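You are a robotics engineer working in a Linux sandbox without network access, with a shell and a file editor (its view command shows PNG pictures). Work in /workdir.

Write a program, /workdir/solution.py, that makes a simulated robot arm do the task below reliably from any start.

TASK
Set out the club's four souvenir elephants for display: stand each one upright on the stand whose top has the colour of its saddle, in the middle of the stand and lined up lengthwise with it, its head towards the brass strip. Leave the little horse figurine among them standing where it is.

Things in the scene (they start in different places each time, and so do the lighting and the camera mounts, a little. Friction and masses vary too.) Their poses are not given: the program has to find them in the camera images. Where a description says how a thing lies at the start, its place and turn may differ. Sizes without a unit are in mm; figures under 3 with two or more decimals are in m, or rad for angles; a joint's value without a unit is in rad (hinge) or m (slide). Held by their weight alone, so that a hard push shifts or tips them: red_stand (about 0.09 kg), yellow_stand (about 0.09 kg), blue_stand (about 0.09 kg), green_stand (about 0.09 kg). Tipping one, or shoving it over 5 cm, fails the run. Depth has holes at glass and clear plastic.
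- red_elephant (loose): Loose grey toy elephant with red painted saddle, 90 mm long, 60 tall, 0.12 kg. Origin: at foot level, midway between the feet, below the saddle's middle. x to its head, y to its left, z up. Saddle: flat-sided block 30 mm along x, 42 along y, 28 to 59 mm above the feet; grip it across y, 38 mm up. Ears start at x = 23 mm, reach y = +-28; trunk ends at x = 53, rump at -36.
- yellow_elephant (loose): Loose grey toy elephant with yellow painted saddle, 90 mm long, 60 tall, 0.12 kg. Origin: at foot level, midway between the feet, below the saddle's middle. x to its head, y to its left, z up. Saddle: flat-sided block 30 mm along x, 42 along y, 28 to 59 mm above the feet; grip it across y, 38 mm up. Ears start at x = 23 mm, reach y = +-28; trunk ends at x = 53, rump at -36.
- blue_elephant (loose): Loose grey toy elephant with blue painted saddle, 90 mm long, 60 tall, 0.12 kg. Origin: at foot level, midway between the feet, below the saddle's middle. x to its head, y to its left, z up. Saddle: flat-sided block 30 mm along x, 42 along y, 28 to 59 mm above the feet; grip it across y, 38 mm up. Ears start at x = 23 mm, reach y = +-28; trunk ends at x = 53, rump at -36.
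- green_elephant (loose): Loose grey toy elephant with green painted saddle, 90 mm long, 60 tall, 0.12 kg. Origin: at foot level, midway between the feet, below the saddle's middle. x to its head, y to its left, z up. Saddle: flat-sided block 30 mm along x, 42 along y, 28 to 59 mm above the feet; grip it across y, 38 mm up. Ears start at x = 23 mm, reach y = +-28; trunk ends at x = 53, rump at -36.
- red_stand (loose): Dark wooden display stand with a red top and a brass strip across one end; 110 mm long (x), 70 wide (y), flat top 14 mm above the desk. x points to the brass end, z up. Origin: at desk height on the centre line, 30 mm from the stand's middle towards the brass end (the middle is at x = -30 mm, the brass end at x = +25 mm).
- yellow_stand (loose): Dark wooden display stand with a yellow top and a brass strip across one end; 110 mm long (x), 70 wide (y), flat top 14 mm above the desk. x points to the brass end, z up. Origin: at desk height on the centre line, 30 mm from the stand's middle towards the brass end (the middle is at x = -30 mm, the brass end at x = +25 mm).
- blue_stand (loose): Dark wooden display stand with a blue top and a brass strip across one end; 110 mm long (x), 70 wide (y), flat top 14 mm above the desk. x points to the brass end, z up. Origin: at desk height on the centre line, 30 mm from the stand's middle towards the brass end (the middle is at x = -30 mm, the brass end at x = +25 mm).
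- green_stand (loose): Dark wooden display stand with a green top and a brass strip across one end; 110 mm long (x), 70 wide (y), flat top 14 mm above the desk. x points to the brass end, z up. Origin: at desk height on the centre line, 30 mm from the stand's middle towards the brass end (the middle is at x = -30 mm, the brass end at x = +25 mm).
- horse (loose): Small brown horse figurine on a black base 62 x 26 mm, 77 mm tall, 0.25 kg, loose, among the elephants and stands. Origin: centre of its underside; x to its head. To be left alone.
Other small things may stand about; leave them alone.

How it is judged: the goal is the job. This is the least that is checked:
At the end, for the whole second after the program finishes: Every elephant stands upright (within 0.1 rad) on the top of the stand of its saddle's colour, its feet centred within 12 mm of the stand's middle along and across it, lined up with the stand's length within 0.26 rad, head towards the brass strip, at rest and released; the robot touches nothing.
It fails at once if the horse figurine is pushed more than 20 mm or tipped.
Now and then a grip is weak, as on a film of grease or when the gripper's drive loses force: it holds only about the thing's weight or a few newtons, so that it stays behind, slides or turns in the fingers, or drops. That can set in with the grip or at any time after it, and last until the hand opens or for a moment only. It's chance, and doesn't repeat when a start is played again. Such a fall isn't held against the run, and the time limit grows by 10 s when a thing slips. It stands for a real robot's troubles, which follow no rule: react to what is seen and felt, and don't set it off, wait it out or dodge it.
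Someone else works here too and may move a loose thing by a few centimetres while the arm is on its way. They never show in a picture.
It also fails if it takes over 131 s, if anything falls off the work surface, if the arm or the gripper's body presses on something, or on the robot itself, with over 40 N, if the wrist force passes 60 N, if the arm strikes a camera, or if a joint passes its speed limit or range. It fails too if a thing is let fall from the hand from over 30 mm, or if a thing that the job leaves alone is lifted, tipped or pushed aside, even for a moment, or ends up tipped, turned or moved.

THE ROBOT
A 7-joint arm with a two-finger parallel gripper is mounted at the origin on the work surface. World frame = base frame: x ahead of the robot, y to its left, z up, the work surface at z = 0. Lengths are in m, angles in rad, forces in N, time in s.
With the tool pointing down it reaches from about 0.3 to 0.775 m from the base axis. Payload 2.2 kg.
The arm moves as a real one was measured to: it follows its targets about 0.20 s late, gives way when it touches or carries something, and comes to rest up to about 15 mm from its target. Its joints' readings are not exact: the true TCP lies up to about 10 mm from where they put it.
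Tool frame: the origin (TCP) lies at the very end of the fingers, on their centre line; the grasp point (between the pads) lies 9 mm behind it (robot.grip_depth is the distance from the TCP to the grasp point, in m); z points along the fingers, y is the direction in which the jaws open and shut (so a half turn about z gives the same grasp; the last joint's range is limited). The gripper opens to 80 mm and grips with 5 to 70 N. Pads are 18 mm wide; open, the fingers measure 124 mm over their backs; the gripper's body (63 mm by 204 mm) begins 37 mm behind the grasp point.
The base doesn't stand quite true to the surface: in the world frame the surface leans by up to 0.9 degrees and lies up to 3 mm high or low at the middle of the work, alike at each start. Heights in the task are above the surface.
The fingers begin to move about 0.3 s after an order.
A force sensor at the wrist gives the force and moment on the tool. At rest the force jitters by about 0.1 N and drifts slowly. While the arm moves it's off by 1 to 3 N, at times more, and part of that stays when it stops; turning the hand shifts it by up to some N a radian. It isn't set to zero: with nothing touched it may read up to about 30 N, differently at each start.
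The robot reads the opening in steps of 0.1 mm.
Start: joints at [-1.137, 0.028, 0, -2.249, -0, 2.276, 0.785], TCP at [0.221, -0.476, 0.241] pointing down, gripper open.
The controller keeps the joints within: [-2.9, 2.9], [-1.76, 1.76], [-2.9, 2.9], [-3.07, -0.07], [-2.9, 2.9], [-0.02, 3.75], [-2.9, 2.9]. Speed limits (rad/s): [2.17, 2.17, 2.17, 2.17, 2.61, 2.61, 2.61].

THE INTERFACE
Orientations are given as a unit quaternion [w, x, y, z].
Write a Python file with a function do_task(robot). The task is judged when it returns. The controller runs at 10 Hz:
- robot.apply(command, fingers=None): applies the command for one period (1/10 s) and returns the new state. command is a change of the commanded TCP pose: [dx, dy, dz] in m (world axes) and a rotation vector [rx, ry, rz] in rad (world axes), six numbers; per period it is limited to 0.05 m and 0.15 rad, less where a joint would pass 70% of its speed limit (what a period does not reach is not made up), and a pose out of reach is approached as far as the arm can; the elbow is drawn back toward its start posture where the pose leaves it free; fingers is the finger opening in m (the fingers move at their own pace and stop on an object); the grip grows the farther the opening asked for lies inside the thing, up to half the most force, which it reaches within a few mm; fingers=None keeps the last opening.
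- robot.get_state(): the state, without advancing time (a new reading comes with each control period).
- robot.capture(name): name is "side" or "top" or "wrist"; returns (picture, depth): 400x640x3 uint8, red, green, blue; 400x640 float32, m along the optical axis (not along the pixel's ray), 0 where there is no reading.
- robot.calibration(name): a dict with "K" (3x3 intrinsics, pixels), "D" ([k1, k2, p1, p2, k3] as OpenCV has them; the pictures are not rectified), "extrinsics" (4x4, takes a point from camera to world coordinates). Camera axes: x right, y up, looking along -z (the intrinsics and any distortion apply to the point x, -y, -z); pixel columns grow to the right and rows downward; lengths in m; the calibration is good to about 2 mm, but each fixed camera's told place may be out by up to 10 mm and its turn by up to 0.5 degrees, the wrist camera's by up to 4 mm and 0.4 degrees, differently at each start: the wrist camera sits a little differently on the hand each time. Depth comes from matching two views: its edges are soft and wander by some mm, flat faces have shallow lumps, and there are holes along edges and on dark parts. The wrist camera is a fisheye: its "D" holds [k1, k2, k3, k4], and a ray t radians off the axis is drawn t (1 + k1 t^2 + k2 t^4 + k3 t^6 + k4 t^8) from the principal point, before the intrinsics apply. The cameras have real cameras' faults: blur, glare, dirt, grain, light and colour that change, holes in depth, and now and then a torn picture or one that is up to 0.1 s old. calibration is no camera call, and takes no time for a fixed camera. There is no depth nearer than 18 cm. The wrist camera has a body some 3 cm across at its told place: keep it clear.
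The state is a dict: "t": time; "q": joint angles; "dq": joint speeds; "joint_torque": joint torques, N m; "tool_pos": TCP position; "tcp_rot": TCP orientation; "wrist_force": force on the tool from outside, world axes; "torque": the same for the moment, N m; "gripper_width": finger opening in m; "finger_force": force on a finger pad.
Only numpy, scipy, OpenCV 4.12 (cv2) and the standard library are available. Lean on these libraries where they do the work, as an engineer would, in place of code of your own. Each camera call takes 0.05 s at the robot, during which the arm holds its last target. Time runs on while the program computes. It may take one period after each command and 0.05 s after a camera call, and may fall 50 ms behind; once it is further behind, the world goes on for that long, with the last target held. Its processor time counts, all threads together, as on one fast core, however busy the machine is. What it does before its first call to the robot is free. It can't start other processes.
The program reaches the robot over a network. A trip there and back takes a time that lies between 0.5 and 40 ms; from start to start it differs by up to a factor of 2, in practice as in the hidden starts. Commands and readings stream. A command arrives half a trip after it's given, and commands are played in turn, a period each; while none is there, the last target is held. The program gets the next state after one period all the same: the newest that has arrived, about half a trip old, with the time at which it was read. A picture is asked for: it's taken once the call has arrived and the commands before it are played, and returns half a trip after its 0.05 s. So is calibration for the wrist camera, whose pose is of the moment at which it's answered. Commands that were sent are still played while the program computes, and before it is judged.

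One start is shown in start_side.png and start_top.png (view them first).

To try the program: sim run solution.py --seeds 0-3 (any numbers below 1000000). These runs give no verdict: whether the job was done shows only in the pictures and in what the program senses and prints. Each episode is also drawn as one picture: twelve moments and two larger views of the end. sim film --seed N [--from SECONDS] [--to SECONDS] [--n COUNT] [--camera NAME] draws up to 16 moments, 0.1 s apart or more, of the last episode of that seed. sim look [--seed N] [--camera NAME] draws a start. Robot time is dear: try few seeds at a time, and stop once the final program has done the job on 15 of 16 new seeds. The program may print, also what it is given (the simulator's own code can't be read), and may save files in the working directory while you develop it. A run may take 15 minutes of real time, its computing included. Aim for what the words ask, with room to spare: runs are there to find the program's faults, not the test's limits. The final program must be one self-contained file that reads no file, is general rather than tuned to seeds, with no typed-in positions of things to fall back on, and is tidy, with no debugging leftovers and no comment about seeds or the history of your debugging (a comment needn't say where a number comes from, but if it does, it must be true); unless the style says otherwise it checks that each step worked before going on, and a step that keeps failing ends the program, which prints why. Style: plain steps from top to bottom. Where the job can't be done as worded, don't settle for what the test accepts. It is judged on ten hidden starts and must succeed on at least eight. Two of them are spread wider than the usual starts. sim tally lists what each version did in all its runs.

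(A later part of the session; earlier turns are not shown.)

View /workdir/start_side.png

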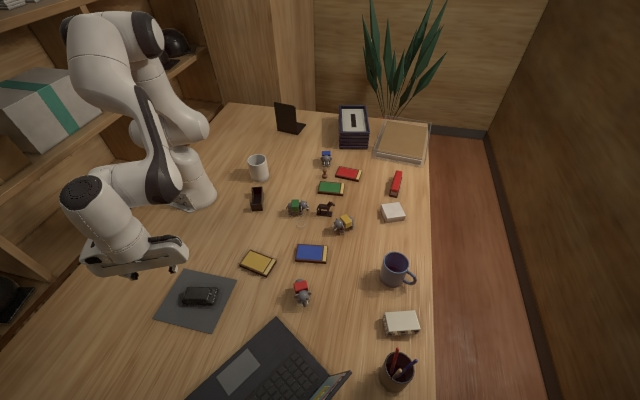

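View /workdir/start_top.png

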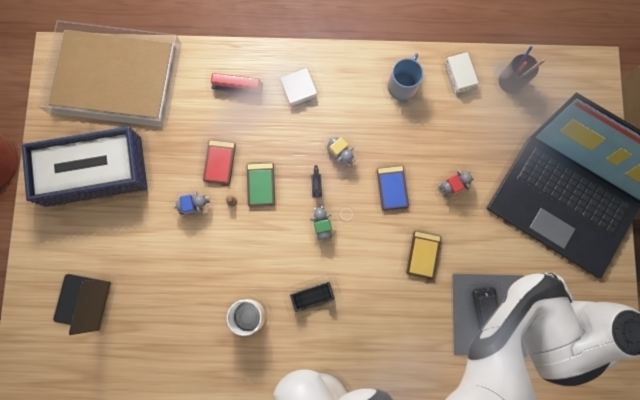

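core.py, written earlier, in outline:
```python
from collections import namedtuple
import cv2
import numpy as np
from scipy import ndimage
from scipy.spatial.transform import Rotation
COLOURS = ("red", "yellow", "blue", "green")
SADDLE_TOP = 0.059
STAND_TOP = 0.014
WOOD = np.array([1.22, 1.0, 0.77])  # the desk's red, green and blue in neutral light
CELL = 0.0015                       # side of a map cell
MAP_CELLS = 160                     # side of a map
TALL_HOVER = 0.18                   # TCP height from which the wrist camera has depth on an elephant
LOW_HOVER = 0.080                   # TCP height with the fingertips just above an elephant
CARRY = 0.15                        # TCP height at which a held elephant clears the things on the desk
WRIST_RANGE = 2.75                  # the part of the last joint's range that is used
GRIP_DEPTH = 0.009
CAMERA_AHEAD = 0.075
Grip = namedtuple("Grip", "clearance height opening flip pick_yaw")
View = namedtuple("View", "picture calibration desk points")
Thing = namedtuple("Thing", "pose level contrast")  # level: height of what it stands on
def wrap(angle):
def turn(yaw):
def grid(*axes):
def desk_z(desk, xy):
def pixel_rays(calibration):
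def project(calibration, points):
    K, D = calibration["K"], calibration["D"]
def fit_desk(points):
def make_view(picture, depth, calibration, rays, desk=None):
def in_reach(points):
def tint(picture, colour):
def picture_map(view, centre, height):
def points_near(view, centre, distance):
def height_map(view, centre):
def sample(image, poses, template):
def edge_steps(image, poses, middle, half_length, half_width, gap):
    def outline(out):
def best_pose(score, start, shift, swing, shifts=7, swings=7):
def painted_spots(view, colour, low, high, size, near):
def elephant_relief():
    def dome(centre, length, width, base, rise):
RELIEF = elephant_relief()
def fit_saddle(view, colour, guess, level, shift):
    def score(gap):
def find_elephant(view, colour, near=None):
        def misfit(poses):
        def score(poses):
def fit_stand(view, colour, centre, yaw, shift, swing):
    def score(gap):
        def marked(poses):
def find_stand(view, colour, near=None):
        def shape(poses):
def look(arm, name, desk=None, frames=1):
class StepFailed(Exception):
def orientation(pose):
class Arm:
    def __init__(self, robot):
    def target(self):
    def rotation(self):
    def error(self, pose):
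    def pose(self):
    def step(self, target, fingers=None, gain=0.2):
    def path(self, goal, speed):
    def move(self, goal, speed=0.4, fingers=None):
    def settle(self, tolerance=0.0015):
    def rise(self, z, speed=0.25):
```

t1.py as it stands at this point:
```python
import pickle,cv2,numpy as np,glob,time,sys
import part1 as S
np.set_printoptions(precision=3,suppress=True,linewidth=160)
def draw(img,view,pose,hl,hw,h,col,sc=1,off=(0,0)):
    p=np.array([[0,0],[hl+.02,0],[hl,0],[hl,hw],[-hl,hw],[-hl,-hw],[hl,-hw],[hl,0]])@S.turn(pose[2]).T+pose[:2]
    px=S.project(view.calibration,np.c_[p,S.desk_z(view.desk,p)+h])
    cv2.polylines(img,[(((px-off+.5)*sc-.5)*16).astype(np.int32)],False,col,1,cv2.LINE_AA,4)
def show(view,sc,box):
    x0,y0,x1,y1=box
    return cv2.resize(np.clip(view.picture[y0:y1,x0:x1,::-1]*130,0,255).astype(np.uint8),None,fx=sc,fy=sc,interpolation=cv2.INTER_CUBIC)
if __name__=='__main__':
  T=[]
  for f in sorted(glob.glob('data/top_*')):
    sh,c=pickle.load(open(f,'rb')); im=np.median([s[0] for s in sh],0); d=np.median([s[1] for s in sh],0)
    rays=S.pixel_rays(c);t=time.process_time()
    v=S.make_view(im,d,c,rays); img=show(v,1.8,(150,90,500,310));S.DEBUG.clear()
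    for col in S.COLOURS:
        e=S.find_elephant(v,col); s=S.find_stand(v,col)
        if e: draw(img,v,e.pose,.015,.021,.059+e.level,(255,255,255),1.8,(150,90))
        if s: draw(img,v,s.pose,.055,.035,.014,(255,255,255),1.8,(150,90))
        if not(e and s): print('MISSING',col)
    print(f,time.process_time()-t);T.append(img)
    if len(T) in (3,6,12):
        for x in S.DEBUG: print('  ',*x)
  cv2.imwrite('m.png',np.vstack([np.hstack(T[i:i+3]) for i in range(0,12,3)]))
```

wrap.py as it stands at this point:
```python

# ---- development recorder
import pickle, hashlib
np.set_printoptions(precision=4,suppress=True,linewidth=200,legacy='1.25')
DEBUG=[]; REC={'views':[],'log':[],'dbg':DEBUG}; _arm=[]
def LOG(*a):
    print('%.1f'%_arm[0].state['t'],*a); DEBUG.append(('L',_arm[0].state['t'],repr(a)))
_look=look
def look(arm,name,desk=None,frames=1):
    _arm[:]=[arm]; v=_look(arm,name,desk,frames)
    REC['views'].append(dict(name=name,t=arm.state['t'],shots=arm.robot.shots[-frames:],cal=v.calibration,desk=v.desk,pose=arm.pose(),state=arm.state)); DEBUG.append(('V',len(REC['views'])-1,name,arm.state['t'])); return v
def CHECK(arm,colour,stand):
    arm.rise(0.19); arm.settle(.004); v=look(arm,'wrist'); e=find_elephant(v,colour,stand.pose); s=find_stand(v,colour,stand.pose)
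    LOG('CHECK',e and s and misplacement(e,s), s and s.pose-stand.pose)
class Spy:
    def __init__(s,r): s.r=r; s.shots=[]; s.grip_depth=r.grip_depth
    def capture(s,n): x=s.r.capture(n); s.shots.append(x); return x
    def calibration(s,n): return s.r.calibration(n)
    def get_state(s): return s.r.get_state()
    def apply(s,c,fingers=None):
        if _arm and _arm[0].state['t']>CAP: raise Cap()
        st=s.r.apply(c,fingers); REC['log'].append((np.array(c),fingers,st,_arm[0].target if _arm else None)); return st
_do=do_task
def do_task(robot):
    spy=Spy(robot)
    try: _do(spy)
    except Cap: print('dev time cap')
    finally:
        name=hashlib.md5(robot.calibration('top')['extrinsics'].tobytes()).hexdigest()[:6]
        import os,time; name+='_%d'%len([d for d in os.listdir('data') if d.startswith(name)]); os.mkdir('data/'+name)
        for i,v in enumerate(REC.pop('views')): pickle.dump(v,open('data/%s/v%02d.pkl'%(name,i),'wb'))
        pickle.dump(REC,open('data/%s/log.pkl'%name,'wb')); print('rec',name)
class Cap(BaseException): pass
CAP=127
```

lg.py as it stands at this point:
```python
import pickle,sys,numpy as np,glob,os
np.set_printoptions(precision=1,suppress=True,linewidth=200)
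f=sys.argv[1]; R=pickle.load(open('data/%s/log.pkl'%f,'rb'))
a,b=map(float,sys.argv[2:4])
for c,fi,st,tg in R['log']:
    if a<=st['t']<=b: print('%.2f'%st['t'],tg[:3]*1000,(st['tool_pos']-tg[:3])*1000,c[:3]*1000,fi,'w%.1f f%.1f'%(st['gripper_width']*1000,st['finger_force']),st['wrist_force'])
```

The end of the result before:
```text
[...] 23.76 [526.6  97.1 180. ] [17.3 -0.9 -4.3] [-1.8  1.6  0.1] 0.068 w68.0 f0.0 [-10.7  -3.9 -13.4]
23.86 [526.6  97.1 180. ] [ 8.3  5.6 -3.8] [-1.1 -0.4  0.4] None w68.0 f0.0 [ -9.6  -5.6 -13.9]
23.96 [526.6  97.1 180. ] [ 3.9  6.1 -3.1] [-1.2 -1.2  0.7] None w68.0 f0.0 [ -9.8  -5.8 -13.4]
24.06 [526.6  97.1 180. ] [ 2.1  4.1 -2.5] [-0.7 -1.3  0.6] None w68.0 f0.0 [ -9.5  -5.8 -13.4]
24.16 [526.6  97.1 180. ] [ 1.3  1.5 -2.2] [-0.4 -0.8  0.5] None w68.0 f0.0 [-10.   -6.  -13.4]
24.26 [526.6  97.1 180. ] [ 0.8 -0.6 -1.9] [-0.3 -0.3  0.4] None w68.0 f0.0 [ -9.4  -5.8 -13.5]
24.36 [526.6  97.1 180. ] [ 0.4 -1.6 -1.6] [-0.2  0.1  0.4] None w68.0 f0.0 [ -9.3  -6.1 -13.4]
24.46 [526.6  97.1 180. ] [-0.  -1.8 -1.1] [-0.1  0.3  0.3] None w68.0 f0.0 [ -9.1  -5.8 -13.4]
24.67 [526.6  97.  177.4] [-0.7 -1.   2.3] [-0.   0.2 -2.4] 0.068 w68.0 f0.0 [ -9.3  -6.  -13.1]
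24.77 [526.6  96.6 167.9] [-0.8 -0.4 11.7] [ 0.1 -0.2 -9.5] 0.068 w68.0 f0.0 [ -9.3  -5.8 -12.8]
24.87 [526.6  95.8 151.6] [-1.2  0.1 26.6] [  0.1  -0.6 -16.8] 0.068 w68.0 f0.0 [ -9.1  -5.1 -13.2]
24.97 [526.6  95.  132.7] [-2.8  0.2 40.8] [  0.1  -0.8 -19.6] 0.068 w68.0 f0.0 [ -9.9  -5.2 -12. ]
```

```bash
cd /workdir; cat > ident.py <<'E'
import pickle,numpy as np,sys
from scipy.spatial.transform import Rotation as R
from scipy.optimize import least_squares
np.set_printoptions(precision=4,suppress=True,linewidth=200)
DH=[(0,.333,0),(0,0,-np.pi/2),(0,.316,np.pi/2),(.0825,0,np.pi/2),(-.0825,.384,-np.pi/2),(0,0,np.pi/2),(.088,0,np.pi/2)]
def fk(q,L=.2122):
    T=np.eye(4);Z=[];O=[]
    for (a,d,al),t in zip(DH,q):
        ca,sa,ct,st=np.cos(al),np.sin(al),np.cos(t),np.sin(t)
        T=T@np.array([[ct,-st,0,a],[st*ca,ct*ca,-sa,-d*sa],[st*sa,ct*sa,ca,d*ca],[0,0,0,1]]);Z.append(T[:3,2]);O.append(T[:3,3])
    p=T[:3,3]+T[:3,2]*(.107+L-.107);Z=np.array(Z);O=np.array(O)
    return p,R.from_matrix(T[:3,:3])*R.from_euler('z',-np.pi/4),np.vstack([np.cross(Z,p-O).T,Z.T])
def load(f):
    L=pickle.load(open('data/%s/log.pkl'%f,'rb'))['log']
    p,r,_=fk(L[0][2]['q']);out=[]
    for c,fi,st,tg in L:
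        p=p+c[:3];r=R.from_rotvec(c[3:])*r;q=st['q'].copy()
        for _ in range(3):
            a,b,J=fk(q);q=q+np.linalg.pinv(J)@np.r_[p-a,(r*b.inv()).as_rotvec()]
        out.append((st['t'],q,st['q'],st['dq']))
    return [np.array(x) for x in zip(*out)],L
if __name__=='__main__':
    (t,qc,q,dq),L=load('367b6d_0')
    print(fk(q[100])[0]-L[100][2]['tool_pos'])
    for i in range(30,190,2): print('%.1f'%t[i],((qc[i]-q[i])*1000).round(1),(dq[i]*1000).round(0))
    for j in range(7):
        v=np.gradient(q[:,j],t);vc=np.diff(qc[:,j],prepend=qc[0,j])*10;k=(abs(v)>.004)
        A=np.c_[np.sign(v),v,np.gradient(v,t),vc];c=np.linalg.lstsq(A[k],(qc-q)[k,j],rcond=None)[0];print(j+1,c,np.std(A[k]@c-(qc-q)[k,j]))
E
python3 ident.py
```

```bash
cd /workdir; cat > t3.py <<'E'
import pickle,cv2,numpy as np,glob,sys
import core as S
from t1 import *
S.DEBUG=[];S.LOG=print
import t1; t1.S=S
RAYS={}
def loadview(run,i):
    v=pickle.load(open('data/%s/v%02d.pkl'%(run,i),'rb'))
    if v['name'] not in RAYS: RAYS[v['name']]=S.pixel_rays(v['cal'])
    im,d=(np.median(s,axis=0) for s in zip(*v['shots']))
    return S.make_view(im,d,v['cal'],RAYS[v['name']],v['desk']),v
if __name__=='__main__':
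    run=sys.argv[1];D=pickle.load(open('data/%s/log.pkl'%run,'rb'))['dbg'];T=[]
    sel=range(int(sys.argv[2]),int(sys.argv[3]))
    img=None
    for d in D:
        if d[0]=='V':
            img=None
            if d[2]=='wrist' and d[1] in sel:
                v,raw=loadview(run,d[1]);img=show(v,2,(220,60,460,340));T.append(img);cv2.putText(img,'%d t=%.1f'%(d[1],d[3]),(5,20),0,.6,(255,255,255))
        elif img is not None:
            if d[0]=='E': draw(img,v,d[2],.015,.021,.057+(.014 if d[3]>.066 else 0),(255,255,255),2,(220,60))
            if d[0]=='H': draw(img,v,d[2],.015,.021,.057+d[4],(255,255,255),2,(220,60))
            if d[0]=='S': draw(img,v,d[2],.055,.035,.014,(255,255,255),2,(220,60))
    while len(T)%4: T.append(T[0]*0)
    cv2.imwrite('m.png',np.vstack([np.hstack(T[i:i+4]) for i in range(0,len(T),4)]))
E
python3 t3.py 367b6d_0 0 13
```

View /workdir/m.png

```text
[-0.      0.0001  0.007 ]
3.9 [  0.7  17.9  -2.3  20.6 -32.3   7.2 -34.5] [  52.   28.   -0.   20.   -7.    9. -233.]
4.1 [  0.3  16.3  -7.6  20.7 -35.6   7.4 -14.4] [ 65.   6. -86.  20. -10.   3. -86.]
4.3 [  2.1  15.7  -7.3  19.4 -34.8   7.7  -5.2] [ 73.   5. -99.  16.  -6.   2. -44.]
4.5 [  3.3  14.8  -6.2  17.6 -32.3   7.6  -0.7] [ 77.   1. -91.  10.  -3.   2. -11.]
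4.9 [  3.   19.1  -5.8  15.5 -28.9  13.3   0.3] [ 18.   1. -15.   0.  -1.   2.  -1.]
5.1 [  6.5  71.7 -13.   13.6 -45.   64.4  19.8] [ 67.  81. -78.   2.   2. 104.   1.]
5.3 [ 14.3 120.4 -23.6  21.9 -58.2  99.3  43.8] [  85.  345. -122.   -0.  -60.  353.    2.]
5.5 [ 22.3 100.3 -27.3  34.7 -48.6  69.7  49.7] [  87.  457. -127.   -0.  -64.  426.   55.]
5.7 [ 22.5  33.4 -21.8  31.  -31.8  14.8  37.8] [ 71. 263. -78.  66.  -4. 167.  18.]
5.9 [ 22.2   6.2 -20.2  19.5 -25.8   2.2  38.8] [ 58.  22. -45.  48.   1.   3.  26.]
6.1 [ 19.   -0.4 -17.7  10.1 -20.3  -0.3  37.3] [ 56.  -2. -44.  27.  -1.   1.  41.]
6.3 [ 14.5  -6.8 -14.1   2.9 -13.5  -2.7  32.7] [ 43.   3. -38.   2.  -3.  -3.  35.]
6.5 [  9.8 -13.3  -9.6  -2.5  -6.3  -5.1  26.8] [ 28.  -2. -29.  -0.   1.   1.  22.]
6.7 [  5.5 -19.8  -4.8  -7.9   1.2  -7.4  21.4] [ 16.  -1. -18.  -1.   3.   2.  10.]
6.9 [  1.5 -25.7  -0.1 -13.2   8.9  -9.8  16.9] [ 12.  -8. -12.  -1.   1.  -0.  -1.]
7.1 [ -2.3 -29.5   4.3 -18.5  16.3 -12.2  13. ] [  7. -14.  -8.   1.  20.   0.   2.]
7.4 [ -4.  -22.8   5.4 -23.5  15.8  -6.2   6.7] [ 5.  0. -3. -1. 29. -2.  1.]
7.6 [ -4.7   1.2   5.4 -22.7  11.3  17.4  -1.3] [ 14.  -2. -10. -43.  17.  -1.  -0.]
7.8 [-5.8 30.7  5.1 -9.6  7.1 45.2 -8.9] [ 17.  51.  -9. -45.   2.  46.   2.]
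8.0 [ -7.6  46.4   5.2   2.1   3.2  54.2 -16.8] [ 21. 155. -15.   1.  -1. 154.   3.]
8.2 [ -8.8  41.3   5.5  10.2   0.9  42.6 -20.1] [ 17. 170. -13.   1.   0. 174. -41.]
8.4 [ -9.4  23.2   6.3  16.9   1.8  20.  -18.9] [  8.  96. -12.  -1.  -0. 103. -41.]
8.6 [ -9.4  17.5   7.   24.3   2.6   8.2 -18. ] [  5.  23.  -8.  21.   1.  16. -36.]
8.8 [ -9.1  17.8   7.3  25.3   4.2   4.8 -16. ] [  6.   8.  -9.  38.   1.   4. -28.]
9.0 [ -9.   17.7   7.6  23.2   5.6   1.9 -14.2] [ 11.  11. -14.  26.  12.   0. -22.]
9.2 [ -8.9  16.2   7.5  20.8   6.2  -0.9 -12.9] [ 12.  10. -12.  19.  15.   0. -14.]
9.4 [ -8.8  14.3   7.3  18.5   6.   -0.8 -12.6] [ 13.   7. -10.   8.  15.   3.  -7.]
9.6 [ -8.8  13.6   7.3  17.9   6.   -0.8 -12.6] [  9.   1. -10.   2.  12.   0. -10.]
9.8 [ -8.8  13.5   7.4  17.7   6.1  -0.7 -12.6] [ 12.  -1. -13.   3.  10.   4.  -8.]
10.0 [ -8.6  13.4   7.4  17.6   6.   -0.7 -12.3] [ 11.  -0. -10.   1.  12.  -3.  -7.]
10.3 [ -9.9 -11.    9.3  11.1   8.1 -21.  -13.1] [ 7. -1. -5.  2.  9.  2. -4.]
10.5 [-13.7 -79.6  14.   -5.5  13.  -77.9 -16.3] [  3. -42.  -1.  29.  13. -36.  -6.]
10.7 [ -15.4 -116.3   16.5  -17.3   17.8 -104.3  -19.6] [   0. -303.    4.    6.   24. -308.  -15.]
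10.9 [ -14.3 -112.1   15.5  -18.1   21.9 -100.6  -22.7] [   5. -377.    2.   -1.   25. -372.  -13.]
11.1 [-12.  -85.2  12.3 -15.2  23.6 -77.3 -24.4] [   9. -328.    0.   -1.   22. -331.  -10.]
11.3 [ -9.9 -44.1   9.2 -18.3  23.2 -35.4 -24.7] [   5. -170.    1.    1.   17. -163.   -9.]
11.5 [-10.2 -38.2   8.8 -28.   24.9 -22.4 -26.5] [  3. -20.  -2. -13.  15. -35. -11.]
11.7 [-10.3 -44.5   8.8 -33.2  25.3 -20.6 -26.6] [  1. -13.  -3. -41.  21.  -5. -20.]
11.9 [ -9.7 -46.8   8.4 -32.2  24.6 -20.5 -25.6] [  3. -32.  -2. -44.  19.  -4. -14.]
12.1 [ -9.  -44.    7.9 -28.5  23.7 -19.9 -24.7] [  4. -37.  -5. -34.  11.  -5.  -8.]
12.3 [ -8.6 -39.4   7.4 -24.2  23.1 -19.4 -24.1] [  5. -25.  -4. -20.   7.   1.  -5.]
12.6 [ -7.2 -34.1   6.4 -19.2  22.8 -19.3 -16.7] [ 5. -2.  0. -3. -1.  0. -3.]
12.8 [ 10.2 -20.   -3.3   0.9  22.6 -23.4  83. ] [ 21.   4. -23.   0.  52.  -2.  -3.]
13.0 [ 39.5  11.4 -17.8  46.9  21.3 -34.8 242.2] [118.  -1. -65.  18.  26.  -2. 764.]
13.2 [ 48.5  45.4 -24.1  85.3  23.6 -46.2 302.3] [ 219.   54. -105.  162.   33.  -55. 1250.]
13.4 [ 49.   61.4 -28.2  99.4  26.4 -49.7 309.2] [ 230.  156. -118.  253.   41.  -70. 1337.]
13.6 [ 51.1  64.2 -31.7 105.2  29.7 -54.1 309. ] [ 222.  198. -123.  282.   53.  -80. 1340.]
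13.8 [ 46.3  59.7 -30.2 101.2  30.9 -55.4 272.7] [ 219.  196. -122.  294.   53.  -97. 1298.]
14.0 [ 21.8  41.1 -16.1  73.9  25.8 -47.4 146.8] [140. 159. -72. 236.  33. -79. 896.]
14.2 [ -0.2  26.9  -2.7  53.5  21.3 -43.1  44. ] [ 14.  89.   1. 120.   3. -47. 297.]
14.4 [ -6.6  26.9   2.1  53.8  23.1 -46.   18.5] [ -2.  63.   0.  91.   4. -64.  74.]
14.6 [-10.2  24.    3.9  49.4  26.2 -43.2  10.2] [ -6.  61.   0.  86.   0. -60.  41.]
14.8 [-11.5  17.8   6.3  41.   28.7 -38.4   4.4] [-23.  46.   2.  58.   1. -37.   7.]
15.0 [-10.8  11.5   8.7  33.1  30.2 -34.4   2.1] [-36.  19.  28.  28.   0. -19.  -0.]
15.3 [ -7.5  14.9   9.   40.1  27.3 -36.3   5.2] [-16.  -1.  17.   2.   1.  -4.   1.]
15.5 [  6.8  87.8  15.1 158.6  23.3 -80.7  25.9] [ -2.  84.  56. 178.  -1. -91.  38.]
15.7 [ 14.2 129.7  12.1 217.9  12.6 -98.8  36.4] [   8.  362.  139.  671.    1. -295.  122.]
15.9 [  3.4  68.8   1.8 108.5   6.7 -52.8  20.6] [  46.  335.   39.  498.   -1. -165.   74.]
16.1 [ 1.2 56.7 -1.7 53.3  3.2 -8.7 15.2] [  0. 163.  -4. 136.  -1.   0.   2.]
16.3 [ 1.6 68.  -1.7 35.7  3.2 37.7 13.8] [  1. 191.   2.  27.   1.  79.   1.]
16.5 [ 1.1 72.  -0.8 38.3  4.3 47.8 12.3] [  4. 247.  -0.   2.   3. 233.  -2.]
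16.7 [ 0.7 57.5 -0.3 42.2  4.8 32.2 11.3] [ -1. 246.   8.  27.  -2. 219.  -2.]
16.9 [ 1.1 20.8 -1.6 32.   3.4  9.1 11.2] [ -1. 134.   1.  48.   0.  97.  -0.]
17.1 [ 2.6  2.3 -3.9 16.6  0.4  9.9 11.1] [ 2. -1. -0. 10.  0. 30.  1.]
17.3 [ 4.4 -6.6 -6.1  2.3 -2.9 12.1 11. ] [-1. -2. -1.  0.  1. 46. -2.]
17.5 [  6.1 -15.6  -8.4  -9.9  -6.3  11.2  10.9] [-0. -2. -2.  1. -0. 31. -1.]
17.7 [  7.9 -24.6 -10.6 -22.2  -9.6  11.   10.9] [ -2.  -3.  -1.  -1. -10.  13.  -4.]
17.9 [  8.7 -33.5 -11.7 -34.5 -10.6  12.1  11.6] [ -1.  -2.  -0.  -1. -22.   1.   0.]
18.1 [  8.8 -40.7 -12.1 -46.5 -10.3  14.1  12.7] [ -0. -12.   1.  -5. -17.  -1.  -0.]
18.3 [  8.8 -43.7 -12.2 -52.7  -9.5  16.1  14.1] [  1. -31.  -1. -40. -13.  -3.  -2.]
18.5 [  8.5 -35.4 -11.9 -49.9  -8.6  23.   15. ] [  0. -31.  -1. -56.  -7.  13.   5.]
18.7 [  8.1 -27.6 -11.3 -42.4  -7.9  24.8  15. ] [ -1.   1.   0. -49.  -5.  39.   3.]
18.9 [  7.5 -19.1 -10.6 -31.4  -7.1  23.8  14.5] [ -0.  -1.   2. -39.  -5.  39.   6.]
19.1 [  7.   -7.9  -9.8 -20.1  -6.3  23.3  14. ] [-1.  1. -2.  0. -2. 14.  1.]
19.3 [  6.5   6.   -9.1 -11.1  -5.6  26.9  13.8] [ 1.  2.  0. -2.  1.  7. -2.]
19.5 [  6.6   0.1  -9.3 -12.5  -5.8  21.7  13.8] [-3.  2. -1. -0.  3. -0. -1.]
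19.7 [  6.6   0.1  -9.3 -12.5  -5.8  21.7  13.8] [ 2.  1.  0.  0.  1.  2. -0.]
19.9 [  6.3  -1.   -8.8 -11.4  -5.4  19.9  13.2] [-1.  7. -2. -8. -5.  6.  4.]
20.1 [  6.1  -1.8  -8.5 -11.1  -5.1  19.1  12.8] [-0.  1.  1.  2. -2.  0.  0.]
20.3 [  5.9 -21.2  -8.2 -10.8  -4.9  -1.   12.4] [ 3.  2. -1.  2.  1. -1.  1.]
1 [0.0002 0.1107 0.0145 0.0828] 0.00914401401709542
2 [0.0141 0.1917 0.016  0.0936] 0.009314069939536398
3 [ 0.0003  0.194  -0.0063  0.0197] 0.007317886356707428
4 [0.0145 0.204  0.0102 0.1007] 0.012739112602635
5 [0.0144 0.429  0.0123 0.0183] 0.009418367353134241
6 [0.0169 0.1584 0.0157 0.0618] 0.00745735601824605
7 [0.0195 0.2115 0.0196 0.0024] 0.009032151378188094
```

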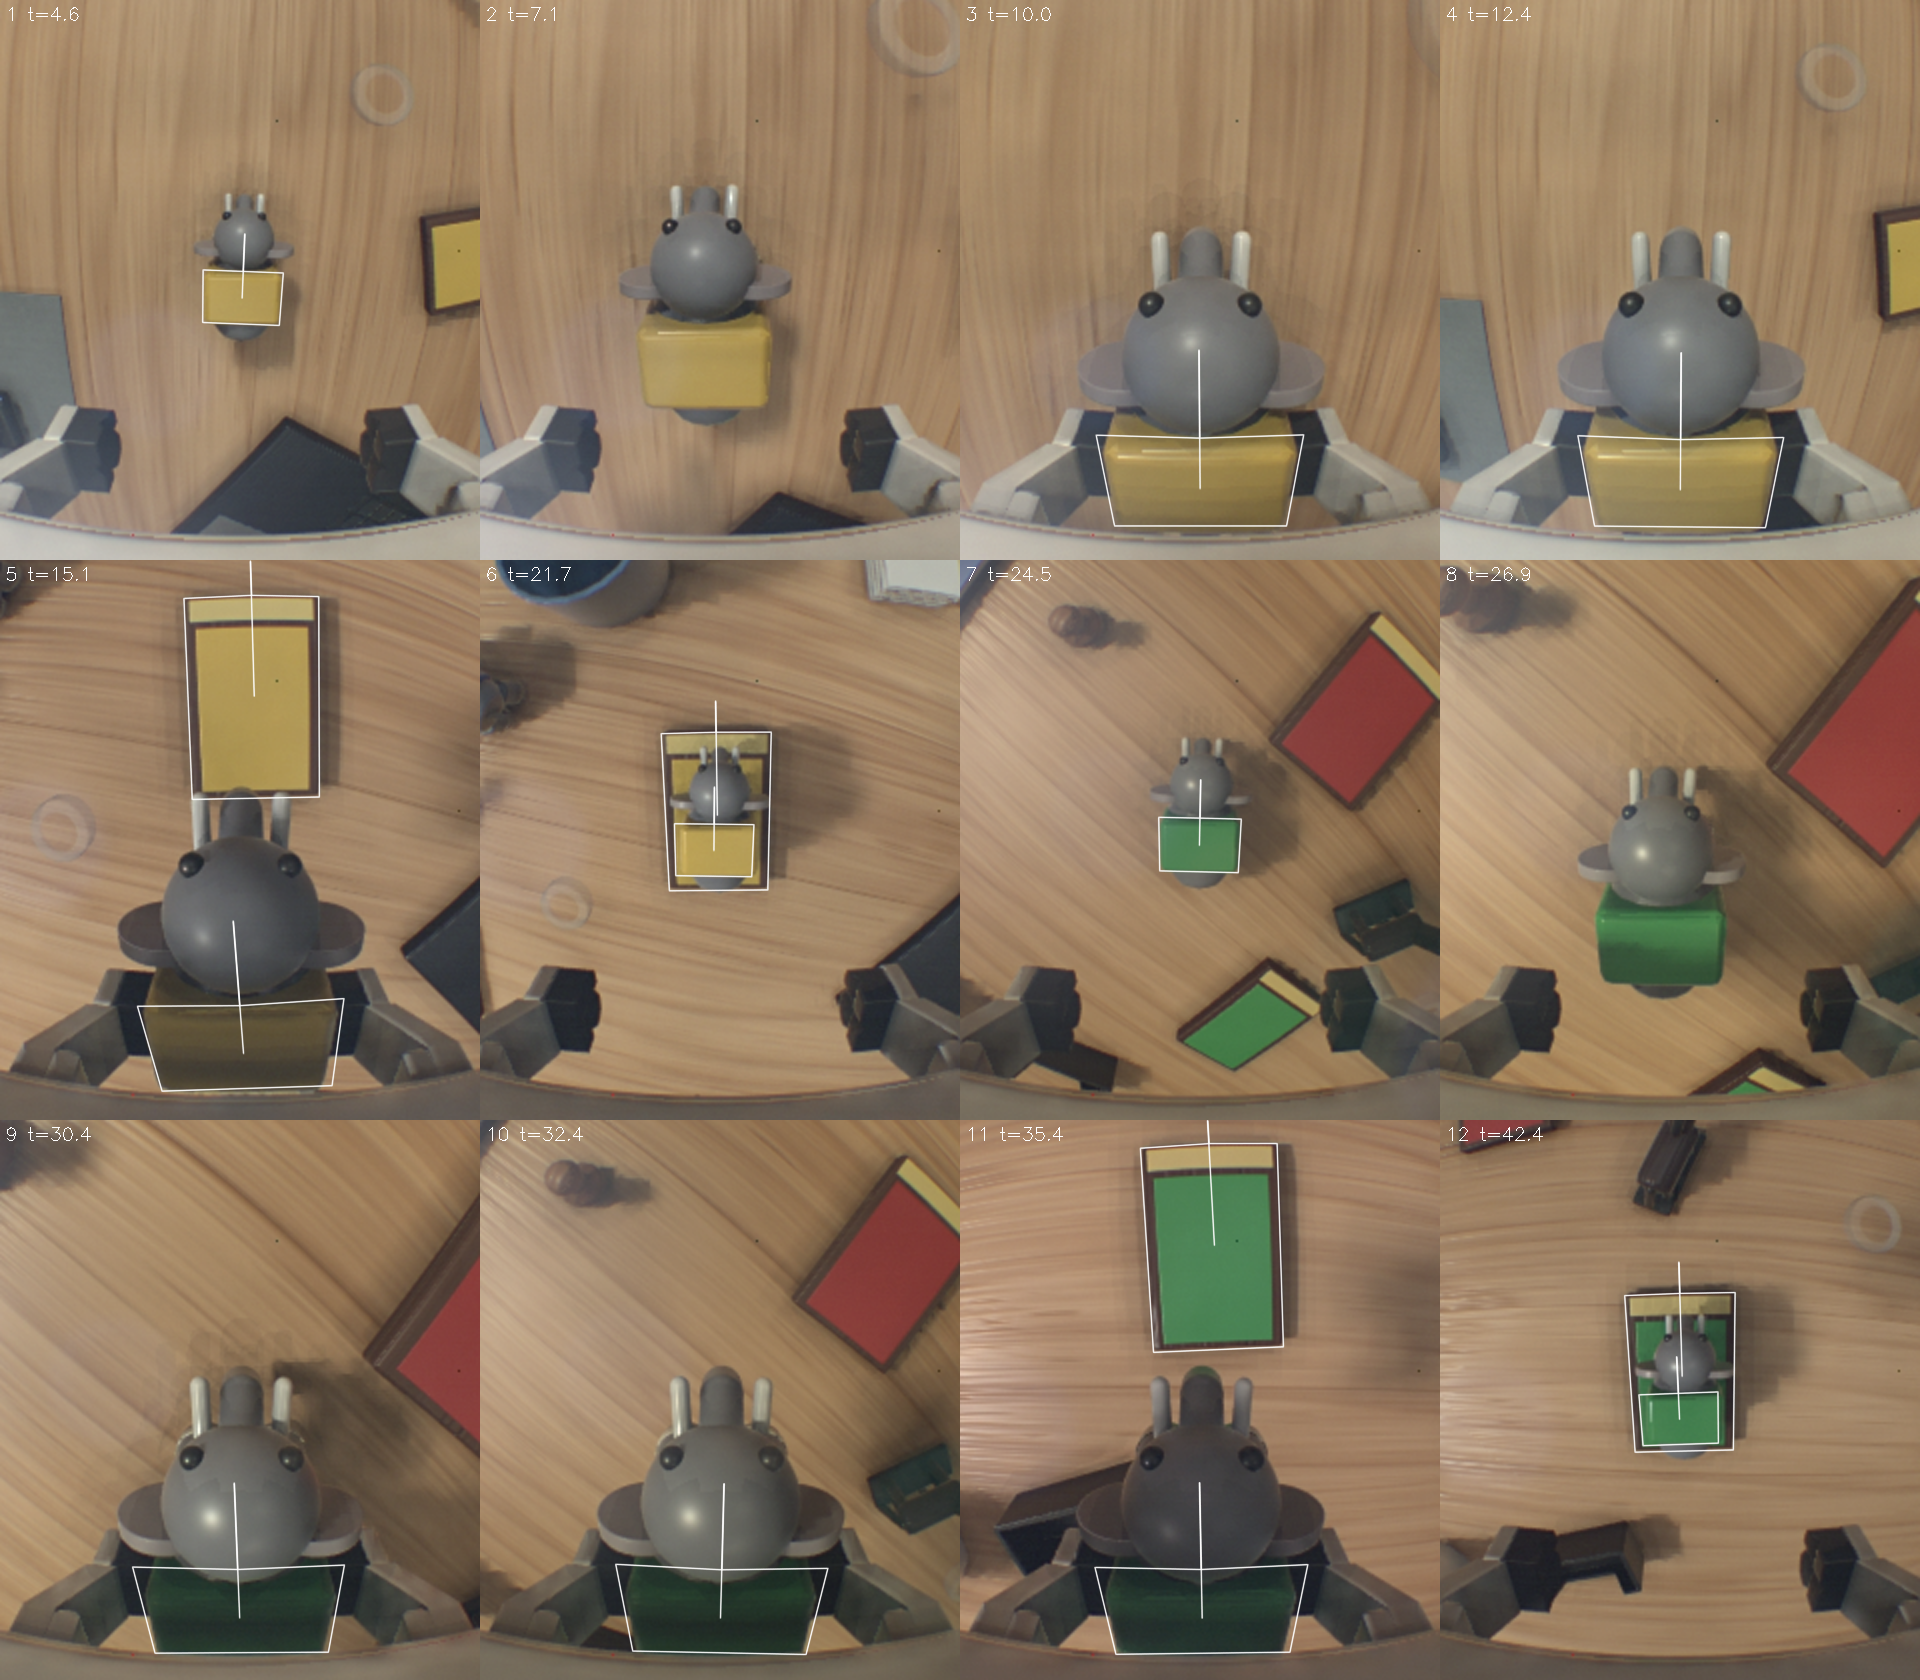

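```bash
cd /workdir; cat > ident2.py <<'E'
from ident import *
(t,qc,q,dq),L=load('367b6d_0')
def simj(par,t,qc,q0):
    T,M,b,b2,bias=par; x=q0;v=0;out=[];dt=.01
    tt=np.arange(t[0]-.1,t[-1]+.02,dt)
    knots=np.ravel(np.c_[t-.0999,t]);vals=np.ravel(np.c_[np.r_[qc[0],qc[:-1]],qc]);u=np.interp(tt,np.maximum.accumulate(knots),vals)
    for ui in u:
        e=ui-x+bias; bb=b if v>0 or (v==0 and e>0) else b2
        vn=(M*v+dt*e); 
        vn=np.sign(vn)*max(abs(vn)-dt*bb,0)/(M+dt*T); v=vn;x+=v*dt;out.append(x)
    return np.interp(t,tt+dt,out)
for name,c,m in [(j+1,qc[:,j],q[:,j]) for j in (1,3,4,5,6)]+[('1+3',qc[:,0]+qc[:,2],q[:,0]+q[:,2])]:
    f=lambda p:simj([p[0],p[1],p[2],p[2],0],t,c,m[0])-m
    r=least_squares(f,[.2,.01,.015],x_scale=[.1,.01,.01],diff_step=.02,bounds=(1e-4,1));print(name,r.x,r.fun.std())
    if name in(2,4): print((r.fun[::6]*1000).round(0))
E
python3 ident2.py
```

```text
2 [0.2673 0.0312 0.0169] 0.009175772252248362
[  0.  -0. -13. -11.  -5.  -3.  -1.  -2. -16.  -7.  -6.  -9. -18.  -1.  -3.  -3.   1.  -7. -20. -18.  -6.  -8.  -6.  -7.  -5.  -6. -11.  -9. -15. -16. -15. -17.  -4.   5.  14.   6. -26. -14. -14.
 -13. -12.  -5.  -7.  -5.  -9.  -5.  -5.  -3. -10.  -8. -15. -18. -28. -25. -22. -15.   0. -12. -11. -11. -11. -18. -17.   5.  -5. -14. -12.  -7. -13. -16.]
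4 [0.2949 0.0282 0.0174] 0.009573777483555278
[  0.   0.  -0.  -0.   1.  -1.  -2.  -1.  -3.  -9.  -9.   5.  10.  -1.   0.   0.  -7.  -7.  -2.  -3.   2.  -0.  10.  12.  -8.  19.   8.   4. -18. -13.  -7.  -6.  -6. -15.  -4.   1. -10.   4. -12.
  21.  21.   2.   3.   2.  -3.  -6.  -6.  -6.  -6. -19.  -4.  -1.  -0.  15.  -4.  -3.  -0. -19.   6.  -9.  -9.  -8.   1.   4.   4.  -9. -18. -24.  16.  22.]
5 [1.     0.0001 0.0069] 0.008078144645676705
6 [0.2108 0.0251 0.0167] 0.007004788363116637
7 [0.21   0.0199 0.0217] 0.00853559647774138
1+3 [0.1865 0.0214 0.002 ] 0.002544740952878551
```

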